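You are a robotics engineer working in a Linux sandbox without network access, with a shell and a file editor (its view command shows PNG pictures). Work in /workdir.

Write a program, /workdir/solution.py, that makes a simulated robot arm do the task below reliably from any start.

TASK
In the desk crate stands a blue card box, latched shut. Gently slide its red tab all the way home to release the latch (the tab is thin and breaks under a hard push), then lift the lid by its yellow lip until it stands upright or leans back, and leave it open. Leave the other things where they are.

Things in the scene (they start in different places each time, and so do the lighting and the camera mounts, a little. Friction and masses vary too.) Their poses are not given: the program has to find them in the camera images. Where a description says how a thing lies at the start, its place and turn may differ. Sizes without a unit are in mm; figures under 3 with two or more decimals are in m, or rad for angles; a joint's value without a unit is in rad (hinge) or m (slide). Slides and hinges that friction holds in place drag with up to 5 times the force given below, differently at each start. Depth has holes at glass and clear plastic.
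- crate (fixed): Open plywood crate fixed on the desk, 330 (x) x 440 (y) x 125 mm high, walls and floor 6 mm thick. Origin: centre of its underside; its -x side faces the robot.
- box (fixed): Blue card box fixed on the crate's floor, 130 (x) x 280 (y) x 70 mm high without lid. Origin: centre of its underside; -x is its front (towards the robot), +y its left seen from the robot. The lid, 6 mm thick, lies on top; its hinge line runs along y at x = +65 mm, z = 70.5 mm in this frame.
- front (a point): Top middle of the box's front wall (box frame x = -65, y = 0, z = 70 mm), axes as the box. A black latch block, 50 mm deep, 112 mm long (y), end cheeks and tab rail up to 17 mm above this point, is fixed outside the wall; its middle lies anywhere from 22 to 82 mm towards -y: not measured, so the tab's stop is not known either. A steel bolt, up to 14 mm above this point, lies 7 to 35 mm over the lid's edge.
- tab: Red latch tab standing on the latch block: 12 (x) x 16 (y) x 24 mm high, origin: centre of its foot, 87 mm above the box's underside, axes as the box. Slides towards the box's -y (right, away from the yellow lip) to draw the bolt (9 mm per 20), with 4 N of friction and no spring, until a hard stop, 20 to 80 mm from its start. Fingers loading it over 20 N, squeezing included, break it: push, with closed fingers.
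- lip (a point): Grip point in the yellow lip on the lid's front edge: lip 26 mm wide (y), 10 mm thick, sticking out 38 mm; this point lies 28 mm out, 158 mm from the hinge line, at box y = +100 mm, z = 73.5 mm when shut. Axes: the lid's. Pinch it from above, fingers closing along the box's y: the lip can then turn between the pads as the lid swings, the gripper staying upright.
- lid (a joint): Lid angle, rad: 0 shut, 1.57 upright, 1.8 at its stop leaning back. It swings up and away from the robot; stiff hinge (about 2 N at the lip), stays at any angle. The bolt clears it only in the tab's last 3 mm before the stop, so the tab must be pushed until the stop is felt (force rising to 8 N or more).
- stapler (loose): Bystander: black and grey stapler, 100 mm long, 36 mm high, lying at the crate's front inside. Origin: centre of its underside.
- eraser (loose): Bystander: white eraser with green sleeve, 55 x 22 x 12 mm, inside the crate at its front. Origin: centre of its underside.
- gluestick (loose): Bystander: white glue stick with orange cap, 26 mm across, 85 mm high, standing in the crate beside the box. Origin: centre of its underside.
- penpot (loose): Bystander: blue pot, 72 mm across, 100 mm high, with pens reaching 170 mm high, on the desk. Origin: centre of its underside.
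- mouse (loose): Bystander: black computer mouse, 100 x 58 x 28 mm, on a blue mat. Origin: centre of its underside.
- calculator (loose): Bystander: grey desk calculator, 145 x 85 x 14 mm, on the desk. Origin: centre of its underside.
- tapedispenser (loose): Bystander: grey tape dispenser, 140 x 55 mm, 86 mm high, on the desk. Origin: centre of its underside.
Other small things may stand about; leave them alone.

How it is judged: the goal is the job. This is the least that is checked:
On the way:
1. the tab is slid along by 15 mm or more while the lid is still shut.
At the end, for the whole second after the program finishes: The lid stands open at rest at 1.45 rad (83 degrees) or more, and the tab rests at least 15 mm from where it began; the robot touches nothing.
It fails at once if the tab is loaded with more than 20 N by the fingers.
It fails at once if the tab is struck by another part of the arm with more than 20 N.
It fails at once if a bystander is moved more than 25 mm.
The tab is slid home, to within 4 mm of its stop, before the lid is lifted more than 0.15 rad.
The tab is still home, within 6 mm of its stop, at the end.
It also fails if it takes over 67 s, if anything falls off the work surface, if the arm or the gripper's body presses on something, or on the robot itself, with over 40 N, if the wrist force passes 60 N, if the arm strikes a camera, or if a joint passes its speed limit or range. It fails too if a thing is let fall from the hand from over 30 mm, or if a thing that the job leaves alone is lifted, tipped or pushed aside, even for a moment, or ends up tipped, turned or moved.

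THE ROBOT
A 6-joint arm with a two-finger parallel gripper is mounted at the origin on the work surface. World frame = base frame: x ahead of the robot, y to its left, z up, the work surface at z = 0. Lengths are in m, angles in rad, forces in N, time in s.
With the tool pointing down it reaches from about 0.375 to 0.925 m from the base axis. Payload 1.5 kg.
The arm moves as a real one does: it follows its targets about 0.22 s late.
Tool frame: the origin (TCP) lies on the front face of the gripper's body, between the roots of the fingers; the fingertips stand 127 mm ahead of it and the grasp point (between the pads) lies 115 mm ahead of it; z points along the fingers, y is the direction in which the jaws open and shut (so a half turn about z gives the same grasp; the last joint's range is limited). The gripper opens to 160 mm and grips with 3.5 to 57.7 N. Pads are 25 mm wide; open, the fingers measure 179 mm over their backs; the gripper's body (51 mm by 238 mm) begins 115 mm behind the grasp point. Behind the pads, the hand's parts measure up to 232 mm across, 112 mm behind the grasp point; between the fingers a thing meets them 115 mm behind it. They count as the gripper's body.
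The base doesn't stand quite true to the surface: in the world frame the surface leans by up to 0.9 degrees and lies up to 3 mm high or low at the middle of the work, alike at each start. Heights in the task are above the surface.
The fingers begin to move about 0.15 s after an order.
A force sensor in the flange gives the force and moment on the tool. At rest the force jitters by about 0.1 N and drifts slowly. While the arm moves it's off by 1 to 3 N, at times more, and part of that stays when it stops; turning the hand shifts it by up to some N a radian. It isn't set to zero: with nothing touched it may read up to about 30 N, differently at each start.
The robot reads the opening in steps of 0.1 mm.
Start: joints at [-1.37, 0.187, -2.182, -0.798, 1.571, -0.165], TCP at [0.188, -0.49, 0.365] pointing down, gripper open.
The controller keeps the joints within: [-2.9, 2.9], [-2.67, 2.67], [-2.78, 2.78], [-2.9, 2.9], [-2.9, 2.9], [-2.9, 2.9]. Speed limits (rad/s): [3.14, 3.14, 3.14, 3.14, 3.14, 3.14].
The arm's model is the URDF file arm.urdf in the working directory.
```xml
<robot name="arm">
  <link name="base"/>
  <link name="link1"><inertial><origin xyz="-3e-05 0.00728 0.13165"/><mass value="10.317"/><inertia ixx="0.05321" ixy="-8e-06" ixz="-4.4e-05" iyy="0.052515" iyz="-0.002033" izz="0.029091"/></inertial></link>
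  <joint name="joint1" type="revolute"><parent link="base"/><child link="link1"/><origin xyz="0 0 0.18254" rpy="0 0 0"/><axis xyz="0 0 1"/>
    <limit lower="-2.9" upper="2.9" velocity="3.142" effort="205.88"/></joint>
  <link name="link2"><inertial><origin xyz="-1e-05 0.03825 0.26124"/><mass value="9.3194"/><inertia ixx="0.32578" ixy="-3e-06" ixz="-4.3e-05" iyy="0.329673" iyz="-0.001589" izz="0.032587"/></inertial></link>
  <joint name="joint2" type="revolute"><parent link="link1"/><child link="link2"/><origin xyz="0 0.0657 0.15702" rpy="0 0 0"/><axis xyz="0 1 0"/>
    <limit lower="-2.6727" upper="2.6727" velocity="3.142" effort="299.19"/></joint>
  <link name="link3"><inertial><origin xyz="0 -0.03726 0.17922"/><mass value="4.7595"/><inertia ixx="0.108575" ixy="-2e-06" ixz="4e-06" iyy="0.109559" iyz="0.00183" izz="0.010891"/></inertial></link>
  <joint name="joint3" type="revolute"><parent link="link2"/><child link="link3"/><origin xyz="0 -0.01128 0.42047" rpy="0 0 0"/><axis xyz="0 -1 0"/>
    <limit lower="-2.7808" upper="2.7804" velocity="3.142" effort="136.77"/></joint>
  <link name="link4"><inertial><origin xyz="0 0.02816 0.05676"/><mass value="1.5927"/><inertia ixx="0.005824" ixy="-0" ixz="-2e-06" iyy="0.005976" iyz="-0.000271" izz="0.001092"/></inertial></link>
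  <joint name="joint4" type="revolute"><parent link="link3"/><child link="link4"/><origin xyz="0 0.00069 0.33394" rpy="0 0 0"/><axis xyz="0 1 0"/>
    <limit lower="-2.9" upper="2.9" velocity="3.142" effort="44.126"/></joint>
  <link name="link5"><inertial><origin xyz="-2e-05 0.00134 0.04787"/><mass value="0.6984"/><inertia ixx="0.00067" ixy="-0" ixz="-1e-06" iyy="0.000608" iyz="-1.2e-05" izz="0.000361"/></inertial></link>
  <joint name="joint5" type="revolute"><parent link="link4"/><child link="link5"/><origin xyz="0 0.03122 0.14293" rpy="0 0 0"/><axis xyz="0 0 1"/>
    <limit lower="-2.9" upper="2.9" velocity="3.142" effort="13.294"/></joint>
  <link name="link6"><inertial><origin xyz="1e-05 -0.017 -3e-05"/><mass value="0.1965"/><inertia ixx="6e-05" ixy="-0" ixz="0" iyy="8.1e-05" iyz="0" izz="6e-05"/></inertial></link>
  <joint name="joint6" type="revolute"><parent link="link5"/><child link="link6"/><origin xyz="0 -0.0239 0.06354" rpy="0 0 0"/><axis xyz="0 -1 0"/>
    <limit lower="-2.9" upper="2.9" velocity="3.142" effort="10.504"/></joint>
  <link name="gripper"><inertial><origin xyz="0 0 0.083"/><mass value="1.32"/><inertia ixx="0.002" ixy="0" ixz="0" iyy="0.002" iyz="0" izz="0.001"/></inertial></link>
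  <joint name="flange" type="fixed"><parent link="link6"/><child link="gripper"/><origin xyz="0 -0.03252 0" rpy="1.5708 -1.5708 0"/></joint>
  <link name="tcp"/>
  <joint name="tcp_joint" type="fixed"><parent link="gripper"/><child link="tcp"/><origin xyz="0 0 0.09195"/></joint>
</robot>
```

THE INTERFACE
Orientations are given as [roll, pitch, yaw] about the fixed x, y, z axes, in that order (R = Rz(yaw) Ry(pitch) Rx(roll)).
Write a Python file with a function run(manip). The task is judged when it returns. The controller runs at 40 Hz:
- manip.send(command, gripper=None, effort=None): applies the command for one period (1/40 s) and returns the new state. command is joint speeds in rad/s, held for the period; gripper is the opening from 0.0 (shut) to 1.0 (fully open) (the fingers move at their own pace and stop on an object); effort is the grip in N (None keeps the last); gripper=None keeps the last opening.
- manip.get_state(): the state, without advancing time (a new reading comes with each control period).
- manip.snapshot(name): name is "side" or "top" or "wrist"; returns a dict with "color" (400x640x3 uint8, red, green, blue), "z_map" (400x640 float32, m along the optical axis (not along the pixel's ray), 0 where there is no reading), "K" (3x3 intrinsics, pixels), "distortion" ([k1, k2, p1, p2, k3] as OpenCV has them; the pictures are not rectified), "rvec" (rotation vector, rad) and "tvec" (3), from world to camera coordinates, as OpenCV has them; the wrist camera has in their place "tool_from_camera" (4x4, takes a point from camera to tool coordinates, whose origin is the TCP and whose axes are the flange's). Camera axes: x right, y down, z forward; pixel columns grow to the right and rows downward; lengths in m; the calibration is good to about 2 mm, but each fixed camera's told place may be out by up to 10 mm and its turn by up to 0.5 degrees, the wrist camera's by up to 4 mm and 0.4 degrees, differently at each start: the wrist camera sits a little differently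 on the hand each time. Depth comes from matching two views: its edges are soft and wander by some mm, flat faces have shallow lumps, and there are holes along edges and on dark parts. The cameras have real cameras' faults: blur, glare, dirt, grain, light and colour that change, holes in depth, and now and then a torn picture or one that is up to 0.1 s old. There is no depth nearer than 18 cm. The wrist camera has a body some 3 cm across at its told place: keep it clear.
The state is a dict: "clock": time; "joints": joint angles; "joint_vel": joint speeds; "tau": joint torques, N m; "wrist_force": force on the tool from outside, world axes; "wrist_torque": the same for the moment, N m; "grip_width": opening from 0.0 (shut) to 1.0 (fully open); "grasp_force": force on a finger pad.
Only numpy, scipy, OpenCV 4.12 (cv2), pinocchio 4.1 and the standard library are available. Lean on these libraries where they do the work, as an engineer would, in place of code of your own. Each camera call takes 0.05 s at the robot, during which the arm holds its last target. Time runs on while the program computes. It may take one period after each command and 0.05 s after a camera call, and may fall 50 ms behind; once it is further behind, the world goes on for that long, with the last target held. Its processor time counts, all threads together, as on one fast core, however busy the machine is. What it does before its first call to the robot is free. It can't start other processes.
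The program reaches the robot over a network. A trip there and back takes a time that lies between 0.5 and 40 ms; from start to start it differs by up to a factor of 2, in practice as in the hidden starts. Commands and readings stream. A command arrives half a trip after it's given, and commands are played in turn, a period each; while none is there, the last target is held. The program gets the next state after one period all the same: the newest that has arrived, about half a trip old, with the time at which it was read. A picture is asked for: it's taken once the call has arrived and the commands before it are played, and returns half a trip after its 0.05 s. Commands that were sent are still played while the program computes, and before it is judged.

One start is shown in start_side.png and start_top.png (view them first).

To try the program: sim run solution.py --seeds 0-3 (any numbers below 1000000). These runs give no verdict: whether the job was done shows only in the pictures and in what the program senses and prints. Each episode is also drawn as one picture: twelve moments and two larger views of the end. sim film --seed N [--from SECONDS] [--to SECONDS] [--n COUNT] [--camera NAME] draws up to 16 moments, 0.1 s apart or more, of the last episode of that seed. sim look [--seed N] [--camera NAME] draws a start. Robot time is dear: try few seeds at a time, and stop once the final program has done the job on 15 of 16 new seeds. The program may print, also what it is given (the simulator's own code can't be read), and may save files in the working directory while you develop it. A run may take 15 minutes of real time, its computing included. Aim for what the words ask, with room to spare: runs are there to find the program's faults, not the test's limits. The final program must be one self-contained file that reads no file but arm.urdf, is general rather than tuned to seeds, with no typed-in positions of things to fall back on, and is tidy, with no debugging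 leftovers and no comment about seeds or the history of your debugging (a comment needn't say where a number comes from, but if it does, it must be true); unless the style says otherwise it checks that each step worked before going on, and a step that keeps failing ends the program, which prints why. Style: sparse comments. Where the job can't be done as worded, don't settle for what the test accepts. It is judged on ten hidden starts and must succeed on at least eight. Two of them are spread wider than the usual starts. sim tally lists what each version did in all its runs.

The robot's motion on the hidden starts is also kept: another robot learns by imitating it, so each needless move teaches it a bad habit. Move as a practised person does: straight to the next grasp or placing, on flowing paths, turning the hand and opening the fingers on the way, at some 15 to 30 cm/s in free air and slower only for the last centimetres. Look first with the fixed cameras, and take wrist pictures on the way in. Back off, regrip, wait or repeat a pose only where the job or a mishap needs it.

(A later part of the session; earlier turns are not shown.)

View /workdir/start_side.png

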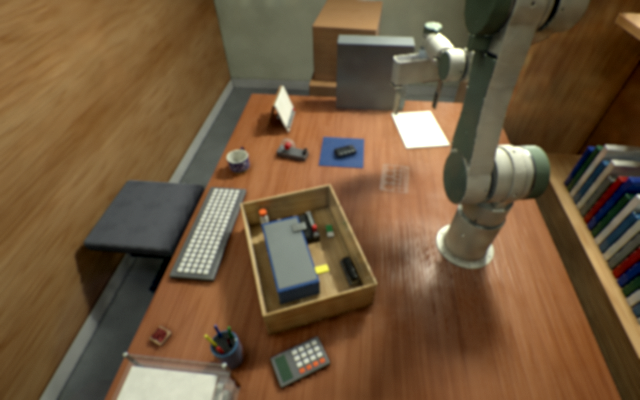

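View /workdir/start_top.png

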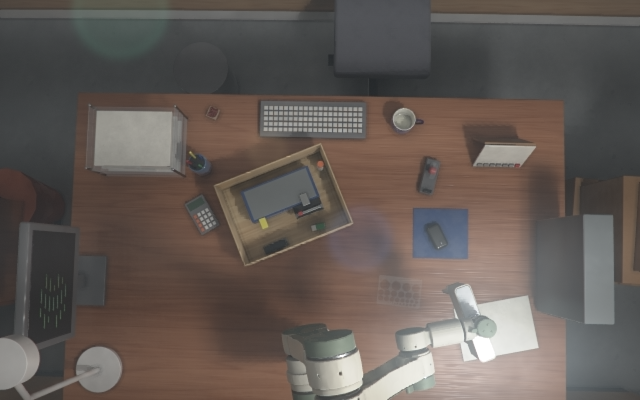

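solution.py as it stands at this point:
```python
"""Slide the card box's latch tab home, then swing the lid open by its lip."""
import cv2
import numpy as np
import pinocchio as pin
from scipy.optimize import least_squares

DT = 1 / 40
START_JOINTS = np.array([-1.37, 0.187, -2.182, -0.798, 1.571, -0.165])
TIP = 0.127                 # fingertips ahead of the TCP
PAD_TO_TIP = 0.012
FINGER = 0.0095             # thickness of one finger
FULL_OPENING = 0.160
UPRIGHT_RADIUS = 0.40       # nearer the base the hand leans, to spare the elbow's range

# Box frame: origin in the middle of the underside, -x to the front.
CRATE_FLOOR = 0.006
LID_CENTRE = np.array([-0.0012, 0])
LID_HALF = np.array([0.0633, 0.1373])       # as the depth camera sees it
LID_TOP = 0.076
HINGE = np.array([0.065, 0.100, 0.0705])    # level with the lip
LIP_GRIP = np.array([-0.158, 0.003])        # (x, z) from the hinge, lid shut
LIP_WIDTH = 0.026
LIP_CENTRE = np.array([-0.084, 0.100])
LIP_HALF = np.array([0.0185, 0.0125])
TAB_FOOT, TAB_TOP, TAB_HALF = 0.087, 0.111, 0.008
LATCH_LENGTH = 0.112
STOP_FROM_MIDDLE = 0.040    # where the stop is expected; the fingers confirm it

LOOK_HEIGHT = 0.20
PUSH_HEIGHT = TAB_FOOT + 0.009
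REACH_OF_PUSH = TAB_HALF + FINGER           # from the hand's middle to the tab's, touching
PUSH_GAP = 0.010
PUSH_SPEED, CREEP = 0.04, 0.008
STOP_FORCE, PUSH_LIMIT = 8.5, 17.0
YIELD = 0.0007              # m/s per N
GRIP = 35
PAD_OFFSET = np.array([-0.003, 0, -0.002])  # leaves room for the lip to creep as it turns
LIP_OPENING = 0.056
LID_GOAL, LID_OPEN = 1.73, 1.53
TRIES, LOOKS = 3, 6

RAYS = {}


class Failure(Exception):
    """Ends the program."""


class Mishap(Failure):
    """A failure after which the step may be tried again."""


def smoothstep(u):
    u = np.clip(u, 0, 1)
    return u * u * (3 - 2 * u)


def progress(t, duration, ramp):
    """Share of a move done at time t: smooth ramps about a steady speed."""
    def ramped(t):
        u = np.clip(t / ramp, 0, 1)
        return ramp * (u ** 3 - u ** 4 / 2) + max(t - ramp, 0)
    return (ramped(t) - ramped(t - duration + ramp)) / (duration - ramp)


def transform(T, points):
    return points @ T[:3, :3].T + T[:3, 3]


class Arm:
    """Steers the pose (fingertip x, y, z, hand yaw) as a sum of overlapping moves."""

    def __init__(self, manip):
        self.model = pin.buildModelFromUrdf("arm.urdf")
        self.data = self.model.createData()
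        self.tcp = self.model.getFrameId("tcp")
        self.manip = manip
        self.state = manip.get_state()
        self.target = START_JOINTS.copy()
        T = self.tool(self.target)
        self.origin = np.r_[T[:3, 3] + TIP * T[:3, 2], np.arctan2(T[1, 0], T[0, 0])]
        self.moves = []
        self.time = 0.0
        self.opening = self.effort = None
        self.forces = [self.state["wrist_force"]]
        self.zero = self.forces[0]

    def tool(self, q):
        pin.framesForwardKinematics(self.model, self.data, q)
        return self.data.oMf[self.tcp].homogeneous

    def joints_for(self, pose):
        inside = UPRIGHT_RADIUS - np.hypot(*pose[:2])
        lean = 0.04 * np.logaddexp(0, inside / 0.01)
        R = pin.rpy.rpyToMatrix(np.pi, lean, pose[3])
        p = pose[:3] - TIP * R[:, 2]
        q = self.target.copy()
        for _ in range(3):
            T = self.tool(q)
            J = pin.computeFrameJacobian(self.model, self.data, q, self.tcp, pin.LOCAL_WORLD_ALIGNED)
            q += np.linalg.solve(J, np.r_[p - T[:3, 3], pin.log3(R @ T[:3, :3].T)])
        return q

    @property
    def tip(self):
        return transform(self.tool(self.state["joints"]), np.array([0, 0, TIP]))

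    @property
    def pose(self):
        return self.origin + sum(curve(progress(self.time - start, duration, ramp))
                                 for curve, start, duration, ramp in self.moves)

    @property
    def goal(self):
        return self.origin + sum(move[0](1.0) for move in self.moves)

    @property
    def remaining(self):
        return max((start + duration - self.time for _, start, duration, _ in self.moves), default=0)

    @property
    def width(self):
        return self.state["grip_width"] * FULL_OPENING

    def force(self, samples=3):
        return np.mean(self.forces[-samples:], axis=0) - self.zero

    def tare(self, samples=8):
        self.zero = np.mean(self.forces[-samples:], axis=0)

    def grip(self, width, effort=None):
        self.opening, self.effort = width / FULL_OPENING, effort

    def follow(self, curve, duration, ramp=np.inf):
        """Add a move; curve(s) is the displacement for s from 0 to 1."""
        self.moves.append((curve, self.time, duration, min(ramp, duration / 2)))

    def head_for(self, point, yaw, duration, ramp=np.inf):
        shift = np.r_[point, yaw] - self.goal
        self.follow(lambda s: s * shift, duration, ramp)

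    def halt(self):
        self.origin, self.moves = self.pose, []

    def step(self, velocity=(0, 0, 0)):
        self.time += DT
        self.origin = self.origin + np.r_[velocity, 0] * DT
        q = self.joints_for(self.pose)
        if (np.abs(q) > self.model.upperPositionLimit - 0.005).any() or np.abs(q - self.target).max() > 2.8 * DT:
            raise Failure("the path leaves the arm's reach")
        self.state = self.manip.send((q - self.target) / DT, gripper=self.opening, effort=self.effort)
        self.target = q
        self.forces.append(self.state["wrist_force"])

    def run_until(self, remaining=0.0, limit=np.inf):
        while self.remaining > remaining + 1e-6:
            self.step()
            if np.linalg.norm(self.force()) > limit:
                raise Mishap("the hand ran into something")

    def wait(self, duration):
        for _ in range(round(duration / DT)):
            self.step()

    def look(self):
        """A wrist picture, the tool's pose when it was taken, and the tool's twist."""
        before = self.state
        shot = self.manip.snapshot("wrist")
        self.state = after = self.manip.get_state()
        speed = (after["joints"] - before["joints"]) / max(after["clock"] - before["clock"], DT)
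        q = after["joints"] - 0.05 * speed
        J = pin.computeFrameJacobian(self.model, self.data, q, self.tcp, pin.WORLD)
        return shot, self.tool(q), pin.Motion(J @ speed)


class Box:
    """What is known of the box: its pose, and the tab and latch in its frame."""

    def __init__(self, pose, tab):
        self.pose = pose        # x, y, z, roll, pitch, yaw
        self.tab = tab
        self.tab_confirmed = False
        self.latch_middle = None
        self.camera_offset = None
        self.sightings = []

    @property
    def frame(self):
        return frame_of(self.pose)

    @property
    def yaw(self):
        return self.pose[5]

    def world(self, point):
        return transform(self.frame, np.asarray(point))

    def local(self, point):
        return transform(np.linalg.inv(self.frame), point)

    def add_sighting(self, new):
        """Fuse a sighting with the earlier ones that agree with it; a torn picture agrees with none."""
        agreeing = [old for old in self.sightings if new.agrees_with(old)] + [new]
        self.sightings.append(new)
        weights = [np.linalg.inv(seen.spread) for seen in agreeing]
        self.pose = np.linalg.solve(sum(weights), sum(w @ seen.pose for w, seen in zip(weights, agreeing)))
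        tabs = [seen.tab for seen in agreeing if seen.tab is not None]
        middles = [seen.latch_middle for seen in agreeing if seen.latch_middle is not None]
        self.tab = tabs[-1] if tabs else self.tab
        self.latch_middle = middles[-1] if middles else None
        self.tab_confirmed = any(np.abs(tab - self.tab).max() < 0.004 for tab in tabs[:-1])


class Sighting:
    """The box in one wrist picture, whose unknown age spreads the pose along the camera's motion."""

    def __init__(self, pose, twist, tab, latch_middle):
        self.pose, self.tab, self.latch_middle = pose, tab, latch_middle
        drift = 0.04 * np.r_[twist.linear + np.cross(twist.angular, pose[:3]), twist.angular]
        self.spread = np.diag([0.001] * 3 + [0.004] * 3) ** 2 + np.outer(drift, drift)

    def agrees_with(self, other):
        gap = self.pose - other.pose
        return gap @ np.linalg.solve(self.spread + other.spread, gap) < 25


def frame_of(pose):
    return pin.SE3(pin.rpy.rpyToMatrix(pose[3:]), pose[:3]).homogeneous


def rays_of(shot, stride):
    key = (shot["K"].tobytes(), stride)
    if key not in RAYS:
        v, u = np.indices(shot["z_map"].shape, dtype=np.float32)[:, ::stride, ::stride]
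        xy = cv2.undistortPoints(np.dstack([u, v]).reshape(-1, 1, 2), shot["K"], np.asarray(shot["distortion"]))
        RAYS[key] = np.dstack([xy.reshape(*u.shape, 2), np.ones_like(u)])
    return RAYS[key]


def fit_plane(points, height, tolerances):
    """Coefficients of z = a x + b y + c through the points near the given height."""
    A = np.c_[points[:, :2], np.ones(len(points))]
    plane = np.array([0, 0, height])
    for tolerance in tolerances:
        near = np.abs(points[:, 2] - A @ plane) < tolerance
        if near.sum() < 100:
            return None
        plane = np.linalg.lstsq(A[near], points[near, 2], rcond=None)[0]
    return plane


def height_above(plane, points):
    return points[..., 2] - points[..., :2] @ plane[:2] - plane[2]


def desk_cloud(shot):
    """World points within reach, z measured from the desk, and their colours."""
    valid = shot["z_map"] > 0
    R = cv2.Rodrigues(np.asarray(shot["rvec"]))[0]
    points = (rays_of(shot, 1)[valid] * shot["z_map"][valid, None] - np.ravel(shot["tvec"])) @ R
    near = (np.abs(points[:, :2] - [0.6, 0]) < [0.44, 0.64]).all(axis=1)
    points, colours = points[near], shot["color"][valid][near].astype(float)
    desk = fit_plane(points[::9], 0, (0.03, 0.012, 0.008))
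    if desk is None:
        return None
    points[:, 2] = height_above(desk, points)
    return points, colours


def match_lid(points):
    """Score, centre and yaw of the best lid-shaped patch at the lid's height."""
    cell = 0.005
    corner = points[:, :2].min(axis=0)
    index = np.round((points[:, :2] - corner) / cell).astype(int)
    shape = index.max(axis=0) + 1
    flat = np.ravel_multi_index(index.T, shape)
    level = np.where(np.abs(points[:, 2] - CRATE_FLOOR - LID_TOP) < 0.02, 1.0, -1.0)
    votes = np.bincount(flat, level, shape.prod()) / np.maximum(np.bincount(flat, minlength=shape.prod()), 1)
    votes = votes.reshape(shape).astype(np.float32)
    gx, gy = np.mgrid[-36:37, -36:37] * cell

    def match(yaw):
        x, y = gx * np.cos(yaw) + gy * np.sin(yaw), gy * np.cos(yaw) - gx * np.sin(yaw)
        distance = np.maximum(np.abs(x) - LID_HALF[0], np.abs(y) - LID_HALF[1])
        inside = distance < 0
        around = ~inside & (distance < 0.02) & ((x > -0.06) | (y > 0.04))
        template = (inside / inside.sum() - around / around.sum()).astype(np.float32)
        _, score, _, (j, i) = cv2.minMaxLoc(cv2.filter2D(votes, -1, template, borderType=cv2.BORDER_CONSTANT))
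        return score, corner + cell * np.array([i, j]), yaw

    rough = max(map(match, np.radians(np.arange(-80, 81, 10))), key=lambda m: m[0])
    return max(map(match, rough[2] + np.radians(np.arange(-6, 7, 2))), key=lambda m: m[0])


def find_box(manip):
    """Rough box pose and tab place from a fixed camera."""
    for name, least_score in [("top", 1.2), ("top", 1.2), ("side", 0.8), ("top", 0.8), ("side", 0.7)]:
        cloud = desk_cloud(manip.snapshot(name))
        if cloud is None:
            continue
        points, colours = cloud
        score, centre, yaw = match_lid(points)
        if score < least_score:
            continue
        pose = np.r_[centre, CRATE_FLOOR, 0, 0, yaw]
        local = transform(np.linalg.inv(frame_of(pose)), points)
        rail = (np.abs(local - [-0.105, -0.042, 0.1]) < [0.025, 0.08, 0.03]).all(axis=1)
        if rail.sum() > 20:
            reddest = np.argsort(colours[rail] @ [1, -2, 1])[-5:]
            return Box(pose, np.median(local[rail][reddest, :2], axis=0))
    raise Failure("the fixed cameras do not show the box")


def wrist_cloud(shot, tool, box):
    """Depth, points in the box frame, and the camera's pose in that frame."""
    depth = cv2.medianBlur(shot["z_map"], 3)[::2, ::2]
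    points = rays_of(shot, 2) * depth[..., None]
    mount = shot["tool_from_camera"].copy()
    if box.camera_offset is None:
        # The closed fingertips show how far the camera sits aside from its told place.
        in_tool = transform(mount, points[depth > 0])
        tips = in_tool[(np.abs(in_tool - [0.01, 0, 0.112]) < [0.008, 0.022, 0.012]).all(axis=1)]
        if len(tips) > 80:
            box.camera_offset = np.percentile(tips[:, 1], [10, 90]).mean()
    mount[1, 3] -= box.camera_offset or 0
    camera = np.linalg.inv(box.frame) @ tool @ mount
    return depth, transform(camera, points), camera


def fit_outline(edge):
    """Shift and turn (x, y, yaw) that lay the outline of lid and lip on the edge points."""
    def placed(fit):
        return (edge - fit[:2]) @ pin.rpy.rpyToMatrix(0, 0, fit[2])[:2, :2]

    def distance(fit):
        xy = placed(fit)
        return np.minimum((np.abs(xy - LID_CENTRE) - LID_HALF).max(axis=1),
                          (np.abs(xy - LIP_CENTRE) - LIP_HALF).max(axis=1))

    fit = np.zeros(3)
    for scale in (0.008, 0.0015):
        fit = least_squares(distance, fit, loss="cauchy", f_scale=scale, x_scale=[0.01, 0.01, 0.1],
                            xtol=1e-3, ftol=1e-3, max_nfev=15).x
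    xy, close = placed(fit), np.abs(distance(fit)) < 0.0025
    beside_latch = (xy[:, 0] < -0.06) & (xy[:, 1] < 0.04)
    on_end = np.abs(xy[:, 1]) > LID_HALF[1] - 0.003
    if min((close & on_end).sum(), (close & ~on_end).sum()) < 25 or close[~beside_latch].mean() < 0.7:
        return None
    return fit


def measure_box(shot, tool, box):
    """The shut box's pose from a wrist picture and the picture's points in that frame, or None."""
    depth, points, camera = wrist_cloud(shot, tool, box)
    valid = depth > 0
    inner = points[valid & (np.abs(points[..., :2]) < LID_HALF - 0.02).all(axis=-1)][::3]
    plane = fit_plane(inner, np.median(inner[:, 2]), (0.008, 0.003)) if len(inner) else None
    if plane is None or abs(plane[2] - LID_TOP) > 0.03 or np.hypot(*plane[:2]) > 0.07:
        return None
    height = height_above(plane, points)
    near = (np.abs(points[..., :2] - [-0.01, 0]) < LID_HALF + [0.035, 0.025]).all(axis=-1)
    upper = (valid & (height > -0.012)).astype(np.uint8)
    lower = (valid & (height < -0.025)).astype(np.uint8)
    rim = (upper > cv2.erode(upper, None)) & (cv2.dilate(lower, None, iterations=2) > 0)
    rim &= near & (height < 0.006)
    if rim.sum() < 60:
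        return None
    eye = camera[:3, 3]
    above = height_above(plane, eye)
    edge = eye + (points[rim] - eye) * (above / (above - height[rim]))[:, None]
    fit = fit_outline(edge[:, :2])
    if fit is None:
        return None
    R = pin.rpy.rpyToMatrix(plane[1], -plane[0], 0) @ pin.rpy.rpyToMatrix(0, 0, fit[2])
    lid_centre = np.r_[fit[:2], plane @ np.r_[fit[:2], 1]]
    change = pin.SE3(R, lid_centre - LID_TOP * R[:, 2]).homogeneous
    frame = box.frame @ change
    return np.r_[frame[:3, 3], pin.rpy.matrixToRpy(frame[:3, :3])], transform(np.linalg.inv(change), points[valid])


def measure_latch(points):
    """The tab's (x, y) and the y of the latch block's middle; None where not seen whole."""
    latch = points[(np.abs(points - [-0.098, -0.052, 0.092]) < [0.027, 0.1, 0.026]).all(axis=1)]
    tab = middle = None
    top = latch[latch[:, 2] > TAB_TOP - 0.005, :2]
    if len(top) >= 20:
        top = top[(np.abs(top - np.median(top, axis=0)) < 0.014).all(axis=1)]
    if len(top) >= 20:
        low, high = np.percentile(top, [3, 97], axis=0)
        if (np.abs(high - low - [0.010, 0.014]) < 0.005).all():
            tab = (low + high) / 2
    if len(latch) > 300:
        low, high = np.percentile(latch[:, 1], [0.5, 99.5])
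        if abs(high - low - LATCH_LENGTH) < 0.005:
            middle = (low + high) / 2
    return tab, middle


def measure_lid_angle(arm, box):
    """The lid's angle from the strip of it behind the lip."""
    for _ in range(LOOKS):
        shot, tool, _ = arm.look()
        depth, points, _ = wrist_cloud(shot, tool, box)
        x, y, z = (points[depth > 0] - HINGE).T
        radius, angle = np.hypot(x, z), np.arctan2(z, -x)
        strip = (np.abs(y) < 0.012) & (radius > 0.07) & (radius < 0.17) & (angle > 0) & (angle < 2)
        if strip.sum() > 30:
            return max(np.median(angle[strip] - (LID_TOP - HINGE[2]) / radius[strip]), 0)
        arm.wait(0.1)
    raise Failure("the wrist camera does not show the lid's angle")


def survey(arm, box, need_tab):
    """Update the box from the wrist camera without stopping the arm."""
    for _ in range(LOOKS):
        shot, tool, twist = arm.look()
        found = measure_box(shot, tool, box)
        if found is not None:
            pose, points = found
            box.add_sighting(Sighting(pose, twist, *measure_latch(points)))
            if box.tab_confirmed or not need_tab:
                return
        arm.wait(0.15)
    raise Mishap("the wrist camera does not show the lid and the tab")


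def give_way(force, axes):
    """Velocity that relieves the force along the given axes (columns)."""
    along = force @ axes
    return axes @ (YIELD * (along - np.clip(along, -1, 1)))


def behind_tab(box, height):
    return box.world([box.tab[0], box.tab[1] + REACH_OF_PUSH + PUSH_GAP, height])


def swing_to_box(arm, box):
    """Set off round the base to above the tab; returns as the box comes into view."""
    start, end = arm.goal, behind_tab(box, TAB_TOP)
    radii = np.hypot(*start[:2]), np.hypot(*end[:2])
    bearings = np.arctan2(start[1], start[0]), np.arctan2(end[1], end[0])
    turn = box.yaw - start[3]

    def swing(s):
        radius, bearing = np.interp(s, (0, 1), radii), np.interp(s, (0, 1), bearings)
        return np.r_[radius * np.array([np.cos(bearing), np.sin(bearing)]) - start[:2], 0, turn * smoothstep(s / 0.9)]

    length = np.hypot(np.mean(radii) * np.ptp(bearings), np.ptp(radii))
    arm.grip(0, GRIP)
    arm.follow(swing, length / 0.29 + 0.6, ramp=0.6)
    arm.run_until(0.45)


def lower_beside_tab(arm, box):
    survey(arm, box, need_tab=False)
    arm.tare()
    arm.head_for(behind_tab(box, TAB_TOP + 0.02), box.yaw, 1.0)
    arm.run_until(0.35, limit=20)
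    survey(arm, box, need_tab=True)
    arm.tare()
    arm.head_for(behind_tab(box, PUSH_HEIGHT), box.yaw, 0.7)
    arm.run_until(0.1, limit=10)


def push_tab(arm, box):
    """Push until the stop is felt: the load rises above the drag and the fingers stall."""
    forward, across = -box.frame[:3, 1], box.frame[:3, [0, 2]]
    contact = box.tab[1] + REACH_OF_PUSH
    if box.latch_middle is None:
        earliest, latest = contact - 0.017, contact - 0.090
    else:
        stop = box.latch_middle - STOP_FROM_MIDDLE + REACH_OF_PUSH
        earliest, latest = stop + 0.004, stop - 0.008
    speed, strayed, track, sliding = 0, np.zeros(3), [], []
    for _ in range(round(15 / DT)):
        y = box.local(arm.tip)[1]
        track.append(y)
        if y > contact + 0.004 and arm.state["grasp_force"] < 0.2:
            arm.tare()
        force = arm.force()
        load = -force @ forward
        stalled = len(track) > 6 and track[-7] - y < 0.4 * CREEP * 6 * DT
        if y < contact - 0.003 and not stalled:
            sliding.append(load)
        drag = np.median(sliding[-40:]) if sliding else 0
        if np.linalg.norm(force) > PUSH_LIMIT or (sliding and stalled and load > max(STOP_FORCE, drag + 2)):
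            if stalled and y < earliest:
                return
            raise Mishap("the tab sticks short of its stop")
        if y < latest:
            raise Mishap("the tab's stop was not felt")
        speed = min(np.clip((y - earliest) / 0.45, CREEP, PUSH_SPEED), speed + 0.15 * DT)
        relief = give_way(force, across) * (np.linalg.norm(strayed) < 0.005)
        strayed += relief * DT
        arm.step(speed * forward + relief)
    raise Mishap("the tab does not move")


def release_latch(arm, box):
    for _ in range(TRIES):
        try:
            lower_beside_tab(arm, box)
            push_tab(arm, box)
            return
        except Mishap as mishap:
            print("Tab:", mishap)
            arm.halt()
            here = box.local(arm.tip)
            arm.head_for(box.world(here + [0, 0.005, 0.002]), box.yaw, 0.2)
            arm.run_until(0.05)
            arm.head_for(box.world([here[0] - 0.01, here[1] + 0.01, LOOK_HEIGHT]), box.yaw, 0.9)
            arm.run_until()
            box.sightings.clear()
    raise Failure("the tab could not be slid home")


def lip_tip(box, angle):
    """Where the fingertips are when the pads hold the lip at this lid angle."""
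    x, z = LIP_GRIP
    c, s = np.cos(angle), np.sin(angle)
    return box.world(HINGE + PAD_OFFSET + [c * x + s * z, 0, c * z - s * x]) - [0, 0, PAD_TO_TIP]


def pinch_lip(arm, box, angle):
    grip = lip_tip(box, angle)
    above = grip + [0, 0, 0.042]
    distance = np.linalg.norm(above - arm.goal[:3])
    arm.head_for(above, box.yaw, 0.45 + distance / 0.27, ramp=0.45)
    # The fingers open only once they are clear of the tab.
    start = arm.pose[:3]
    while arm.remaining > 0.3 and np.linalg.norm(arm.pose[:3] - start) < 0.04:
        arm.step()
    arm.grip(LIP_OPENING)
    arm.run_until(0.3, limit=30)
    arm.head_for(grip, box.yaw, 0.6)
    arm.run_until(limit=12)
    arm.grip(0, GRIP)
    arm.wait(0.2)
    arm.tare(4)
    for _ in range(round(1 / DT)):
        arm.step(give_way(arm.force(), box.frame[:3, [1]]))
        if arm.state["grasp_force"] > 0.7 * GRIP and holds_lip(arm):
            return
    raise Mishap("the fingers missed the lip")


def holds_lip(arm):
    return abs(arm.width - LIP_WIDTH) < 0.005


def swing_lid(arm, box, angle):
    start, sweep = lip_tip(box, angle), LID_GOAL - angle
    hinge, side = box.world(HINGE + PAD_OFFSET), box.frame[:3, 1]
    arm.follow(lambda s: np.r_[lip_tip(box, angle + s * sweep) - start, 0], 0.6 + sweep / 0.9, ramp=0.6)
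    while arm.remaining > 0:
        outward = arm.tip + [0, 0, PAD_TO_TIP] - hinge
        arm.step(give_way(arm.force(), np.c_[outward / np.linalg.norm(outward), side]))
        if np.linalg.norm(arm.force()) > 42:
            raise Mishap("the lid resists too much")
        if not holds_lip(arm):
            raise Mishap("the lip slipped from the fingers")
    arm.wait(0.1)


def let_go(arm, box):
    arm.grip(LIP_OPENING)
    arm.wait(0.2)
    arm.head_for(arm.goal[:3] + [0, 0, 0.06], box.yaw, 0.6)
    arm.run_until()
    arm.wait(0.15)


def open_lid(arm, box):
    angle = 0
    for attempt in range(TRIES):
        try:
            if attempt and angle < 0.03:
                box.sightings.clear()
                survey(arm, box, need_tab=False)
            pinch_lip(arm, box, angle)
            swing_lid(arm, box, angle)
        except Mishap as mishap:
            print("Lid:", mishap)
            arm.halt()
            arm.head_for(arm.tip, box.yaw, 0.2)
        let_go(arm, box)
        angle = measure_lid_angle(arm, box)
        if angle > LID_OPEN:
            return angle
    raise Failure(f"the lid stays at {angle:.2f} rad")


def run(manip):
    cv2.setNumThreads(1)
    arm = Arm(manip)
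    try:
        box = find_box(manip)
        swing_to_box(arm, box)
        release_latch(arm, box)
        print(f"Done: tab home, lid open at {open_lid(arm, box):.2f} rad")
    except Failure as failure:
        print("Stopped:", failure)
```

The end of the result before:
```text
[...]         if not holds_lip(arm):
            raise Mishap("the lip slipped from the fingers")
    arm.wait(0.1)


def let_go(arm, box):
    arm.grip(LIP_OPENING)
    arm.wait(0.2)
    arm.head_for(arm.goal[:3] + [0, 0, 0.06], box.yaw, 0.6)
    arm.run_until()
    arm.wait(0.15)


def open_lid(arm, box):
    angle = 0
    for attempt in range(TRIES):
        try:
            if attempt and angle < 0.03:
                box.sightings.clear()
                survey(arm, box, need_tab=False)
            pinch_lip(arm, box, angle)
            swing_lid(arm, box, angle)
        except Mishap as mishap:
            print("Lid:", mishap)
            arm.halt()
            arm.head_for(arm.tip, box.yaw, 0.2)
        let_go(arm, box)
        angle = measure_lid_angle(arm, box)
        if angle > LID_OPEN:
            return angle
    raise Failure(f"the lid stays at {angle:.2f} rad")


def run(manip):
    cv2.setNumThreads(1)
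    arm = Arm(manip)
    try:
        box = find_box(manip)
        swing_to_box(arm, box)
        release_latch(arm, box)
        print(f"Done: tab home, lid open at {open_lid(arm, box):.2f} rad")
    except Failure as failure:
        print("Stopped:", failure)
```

```bash
cd /workdir; python3 - <<'E'
s=open('solution.py').read()
def R(a,b):
    global s
    assert s.count(a)==1,a
    s=s.replace(a,b)
R("""    arm.head_for(behind_tab(box, TAB_TOP + 0.02), box.yaw, 1.0)
    arm.run_until(0.35, limit=20)
    survey(arm, box, need_tab=True)
""","""    arm.head_for(behind_tab(box, CLEAR_HEIGHT), box.yaw, 1.0)
    arm.run_until(0.35, limit=20)
    survey(arm, box, need_tab=True)
    # A large correction is made above the tab, not slantwise through it.
    if np.linalg.norm((behind_tab(box, CLEAR_HEIGHT) - arm.goal[:3])[:2]) > PUSH_GAP:
        arm.head_for(behind_tab(box, CLEAR_HEIGHT), box.yaw, 0.6)
        arm.run_until(0.15, limit=20)
""")
R("LOOK_HEIGHT = 0.20\n","LOOK_HEIGHT = 0.20\nCLEAR_HEIGHT = TAB_TOP + 0.02\n")
R("""            if stalled and y < earliest:
                return
""","""            if stalled and y < earliest:
                print(f"Tab slid {1000 * (contact - y):.0f} mm; stop felt at {np.linalg.norm(force):.1f} N")
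                return
""")
R('''f"Done: tab home, lid open at {open_lid(arm, box):.2f} rad"''','''f"Lid left open at {open_lid(arm, box):.2f} rad"''')
a=s.index("class Sighting"); b=s.index("def frame_of"); c=s.index("class Box")
s=s[:c]+s[a:b]+s[c:a]+s[b:]
open('solution.py','w').write(s)
E
sim run solution.py --seeds 100-107
```

```text
seed 100: ran (13.16 s, 0.07 s of it while the program computed)
  peaks (forces smoothed over 0.04 s; joint_speed as a share of its limit): {'wrist_N': 21.65, 'joint_speed': 0.29}
  printed:
    Tab slid 43 mm; stop felt at 10.6 N
    Lid left open at 1.64 rad
seed 101: ran (13.22 s, 0.07 s of it while the program computed)
  peaks (forces smoothed over 0.04 s; joint_speed as a share of its limit): {'wrist_N': 23.65, 'joint_speed': 0.27}
  printed:
    Tab slid 52 mm; stop felt at 9.1 N
    Lid left open at 1.64 rad
seed 102: ran (12.97 s, 0.08 s of it while the program computed)
  peaks (forces smoothed over 0.04 s; joint_speed as a share of its limit): {'wrist_N': 20.73, 'joint_speed': 0.24}
  printed:
    Tab slid 33 mm; stop felt at 8.7 N
    Lid left open at 1.66 rad
seed 103: ran (13.09 s, 0.08 s of it while the program computed)
  peaks (forces smoothed over 0.04 s; joint_speed as a share of its limit): {'wrist_N': 19.43, 'joint_speed': 0.2}
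  printed:
    Tab slid 55 mm; stop felt at 12.2 N
    Lid left open at 1.65 rad
seed 104: ran (12.89 s, 0.08 s of it while the program computed)
  peaks (forces smoothed over 0.04 s; joint_speed as a share of its limit): {'wrist_N': 23.47, 'joint_speed': 0.24}
  printed:
    Tab slid 35 mm; stop felt at 9.0 N
    Lid left open at 1.64 rad
seed 105: ran (14.02 s, 0.08 s of it while the program computed)
  peaks (forces smoothed over 0.04 s; joint_speed as a share of its limit): {'wrist_N': 24.26, 'joint_speed': 0.21}
  printed:
    Tab slid 68 mm; stop felt at 10.6 N
    Lid left open at 1.65 rad
seed 106: ran (12.18 s, 0.07 s of it while the program computed)
  peaks (forces smoothed over 0.04 s; joint_speed as a share of its limit): {'wrist_N': 22.68, 'joint_speed': 0.26}
  printed:
    Tab slid 24 mm; stop felt at 11.5 N
    Lid left open at 1.63 rad
seed 107: ran (13.69 s, 0.06 s of it while the program computed)
  peaks (forces smoothed over 0.04 s; joint_speed as a share of its limit): {'wrist_N': 19.1, 'joint_speed': 0.28}
  printed:
    Tab slid 78 mm; stop felt at 9.3 N
    Lid left open at 1.66 rad
seed 100 drawn, picture: /workdir/pics/film_27_100.png
seed 101 drawn, picture: /workdir/pics/film_27_101.png
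seed 102 drawn, picture: /workdir/pics/film_27_102.png
seed 103 drawn, picture: /workdir/pics/film_27_103.png
seed 104 drawn, picture: /workdir/pics/film_27_104.png
seed 105 drawn, picture: /workdir/pics/film_27_105.png
seed 106 drawn, picture: /workdir/pics/film_27_106.png
seed 107 drawn, picture: /workdir/pics/film_27_107.png
8 run
```

```bash
cd /workdir; sim run solution.py --seeds 108-115; python3 - <<'E'
import cv2,glob,numpy as np
for name,rg in (('a',range(100,108)),('b',range(108,116))):
    t=[]
    for s in rg:
        im=cv2.imread(glob.glob(f'pics/film_*_{s}.png')[0])
        t.append(np.hstack([im[:225,:300],im[450:675,900:],cv2.resize(im[675:,:600],(300,225))]))
    cv2.imwrite(f'pics/{name}.png',np.vstack([np.hstack(t[i:i+2]) for i in range(0,8,2)]))
E
sim tally solution.py
```

View /workdir/pics/a.png

View /workdir/pics/b.png

```text
seed 108: ran (13.51 s, 0.07 s of it while the program computed)
  peaks (forces smoothed over 0.04 s; joint_speed as a share of its limit): {'wrist_N': 26.14, 'joint_speed': 0.3}
  printed:
    Tab slid 56 mm; stop felt at 8.9 N
    Lid left open at 1.63 rad
seed 109: ran (13.32 s, 0.08 s of it while the program computed)
  peaks (forces smoothed over 0.04 s; joint_speed as a share of its limit): {'wrist_N': 15.77, 'joint_speed': 0.19}
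  printed:
    Tab slid 41 mm; stop felt at 9.9 N
    Lid left open at 1.67 rad
seed 110: ran (13.73 s, 0.07 s of it while the program computed)
  peaks (forces smoothed over 0.04 s; joint_speed as a share of its limit): {'wrist_N': 25.7, 'joint_speed': 0.19}
  printed:
    Tab slid 77 mm; stop felt at 9.1 N
    Lid left open at 1.63 rad
seed 111: ran (13.9 s, 0.07 s of it while the program computed)
  peaks (forces smoothed over 0.04 s; joint_speed as a share of its limit): {'wrist_N': 21.99, 'joint_speed': 0.19}
  printed:
    Tab slid 77 mm; stop felt at 10.9 N
    Lid left open at 1.66 rad
seed 112: ran (12.66 s, 0.07 s of it while the program computed)
  peaks (forces smoothed over 0.04 s; joint_speed as a share of its limit): {'wrist_N': 23.5, 'joint_speed': 0.25}
  printed:
    Tab slid 22 mm; stop felt at 8.6 N
    Lid left open at 1.64 rad
seed 113: ran (13.1 s, 0.09 s of it while the program computed)
  peaks (forces smoothed over 0.04 s; joint_speed as a share of its limit): {'wrist_N': 18.93, 'joint_speed': 0.23}
  printed:
    Tab slid 63 mm; stop felt at 13.0 N
    Lid left open at 1.67 rad
seed 114: ran (12.66 s, 0.07 s of it while the program computed)
  peaks (forces smoothed over 0.04 s; joint_speed as a share of its limit): {'wrist_N': 24.23, 'joint_speed': 0.21}
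  printed:
    Tab slid 47 mm; stop felt at 13.7 N
    Lid left open at 1.65 rad
seed 115: ran (13.49 s, 0.08 s of it while the program computed)
  peaks (forces smoothed over 0.04 s; joint_speed as a share of its limit): {'wrist_N': 21.97, 'joint_speed': 0.23}
  printed:
    Tab slid 53 mm; stop felt at 10.9 N
    Lid left open at 1.66 rad
seed 108 drawn, picture: /workdir/pics/film_35_108.png
seed 109 drawn, picture: /workdir/pics/film_35_109.png
seed 110 drawn, picture: /workdir/pics/film_35_110.png
seed 111 drawn, picture: /workdir/pics/film_35_111.png
seed 112 drawn, picture: /workdir/pics/film_35_112.png
seed 113 drawn, picture: /workdir/pics/film_35_113.png
seed 114 drawn, picture: /workdir/pics/film_35_114.png
seed 115 drawn, picture: /workdir/pics/film_35_115.png
8 run
version 1, dev/cap.py: 8 runs, on seeds 0-7; peak wrist force 0 N, highest fall 0 mm, largest shift of a thing to be left alone 0 mm
version 2, dev/p1.py: 3 runs, on seeds 0-2; peak wrist force 2 N, highest fall 0 mm, largest shift of a thing to be left alone 0 mm
version 3, dev/logged.py: 1 runs, on seeds 1; peak wrist force 20 N, highest fall 0 mm, largest shift of a thing to be left alone 0 mm
version 4, dev/logged.py: 4 runs, on seeds 2-5; peak wrist force 25 N, highest fall 0 mm, largest shift of a thing to be left alone 0 mm
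version 5, dev/p2.py: 1 runs, on seeds 6; peak wrist force 1 N, highest fall 0 mm, largest shift of a thing to be left alone 0 mm
version 6, dev/logged.py: 1 runs, on seeds 0; peak wrist force 14 N, highest fall 0 mm, largest shift of a thing to be left alone 0 mm
version 7, dev/logged.py: 1 runs, on seeds 7; peak wrist force 22 N, highest fall 0 mm, largest shift of a thing to be left alone 0 mm
version 8, solution.py as it stands: 16 runs, on seeds 100-115; peak wrist force 26 N, highest fall 0 mm, largest shift of a thing to be left alone 0 mm
```

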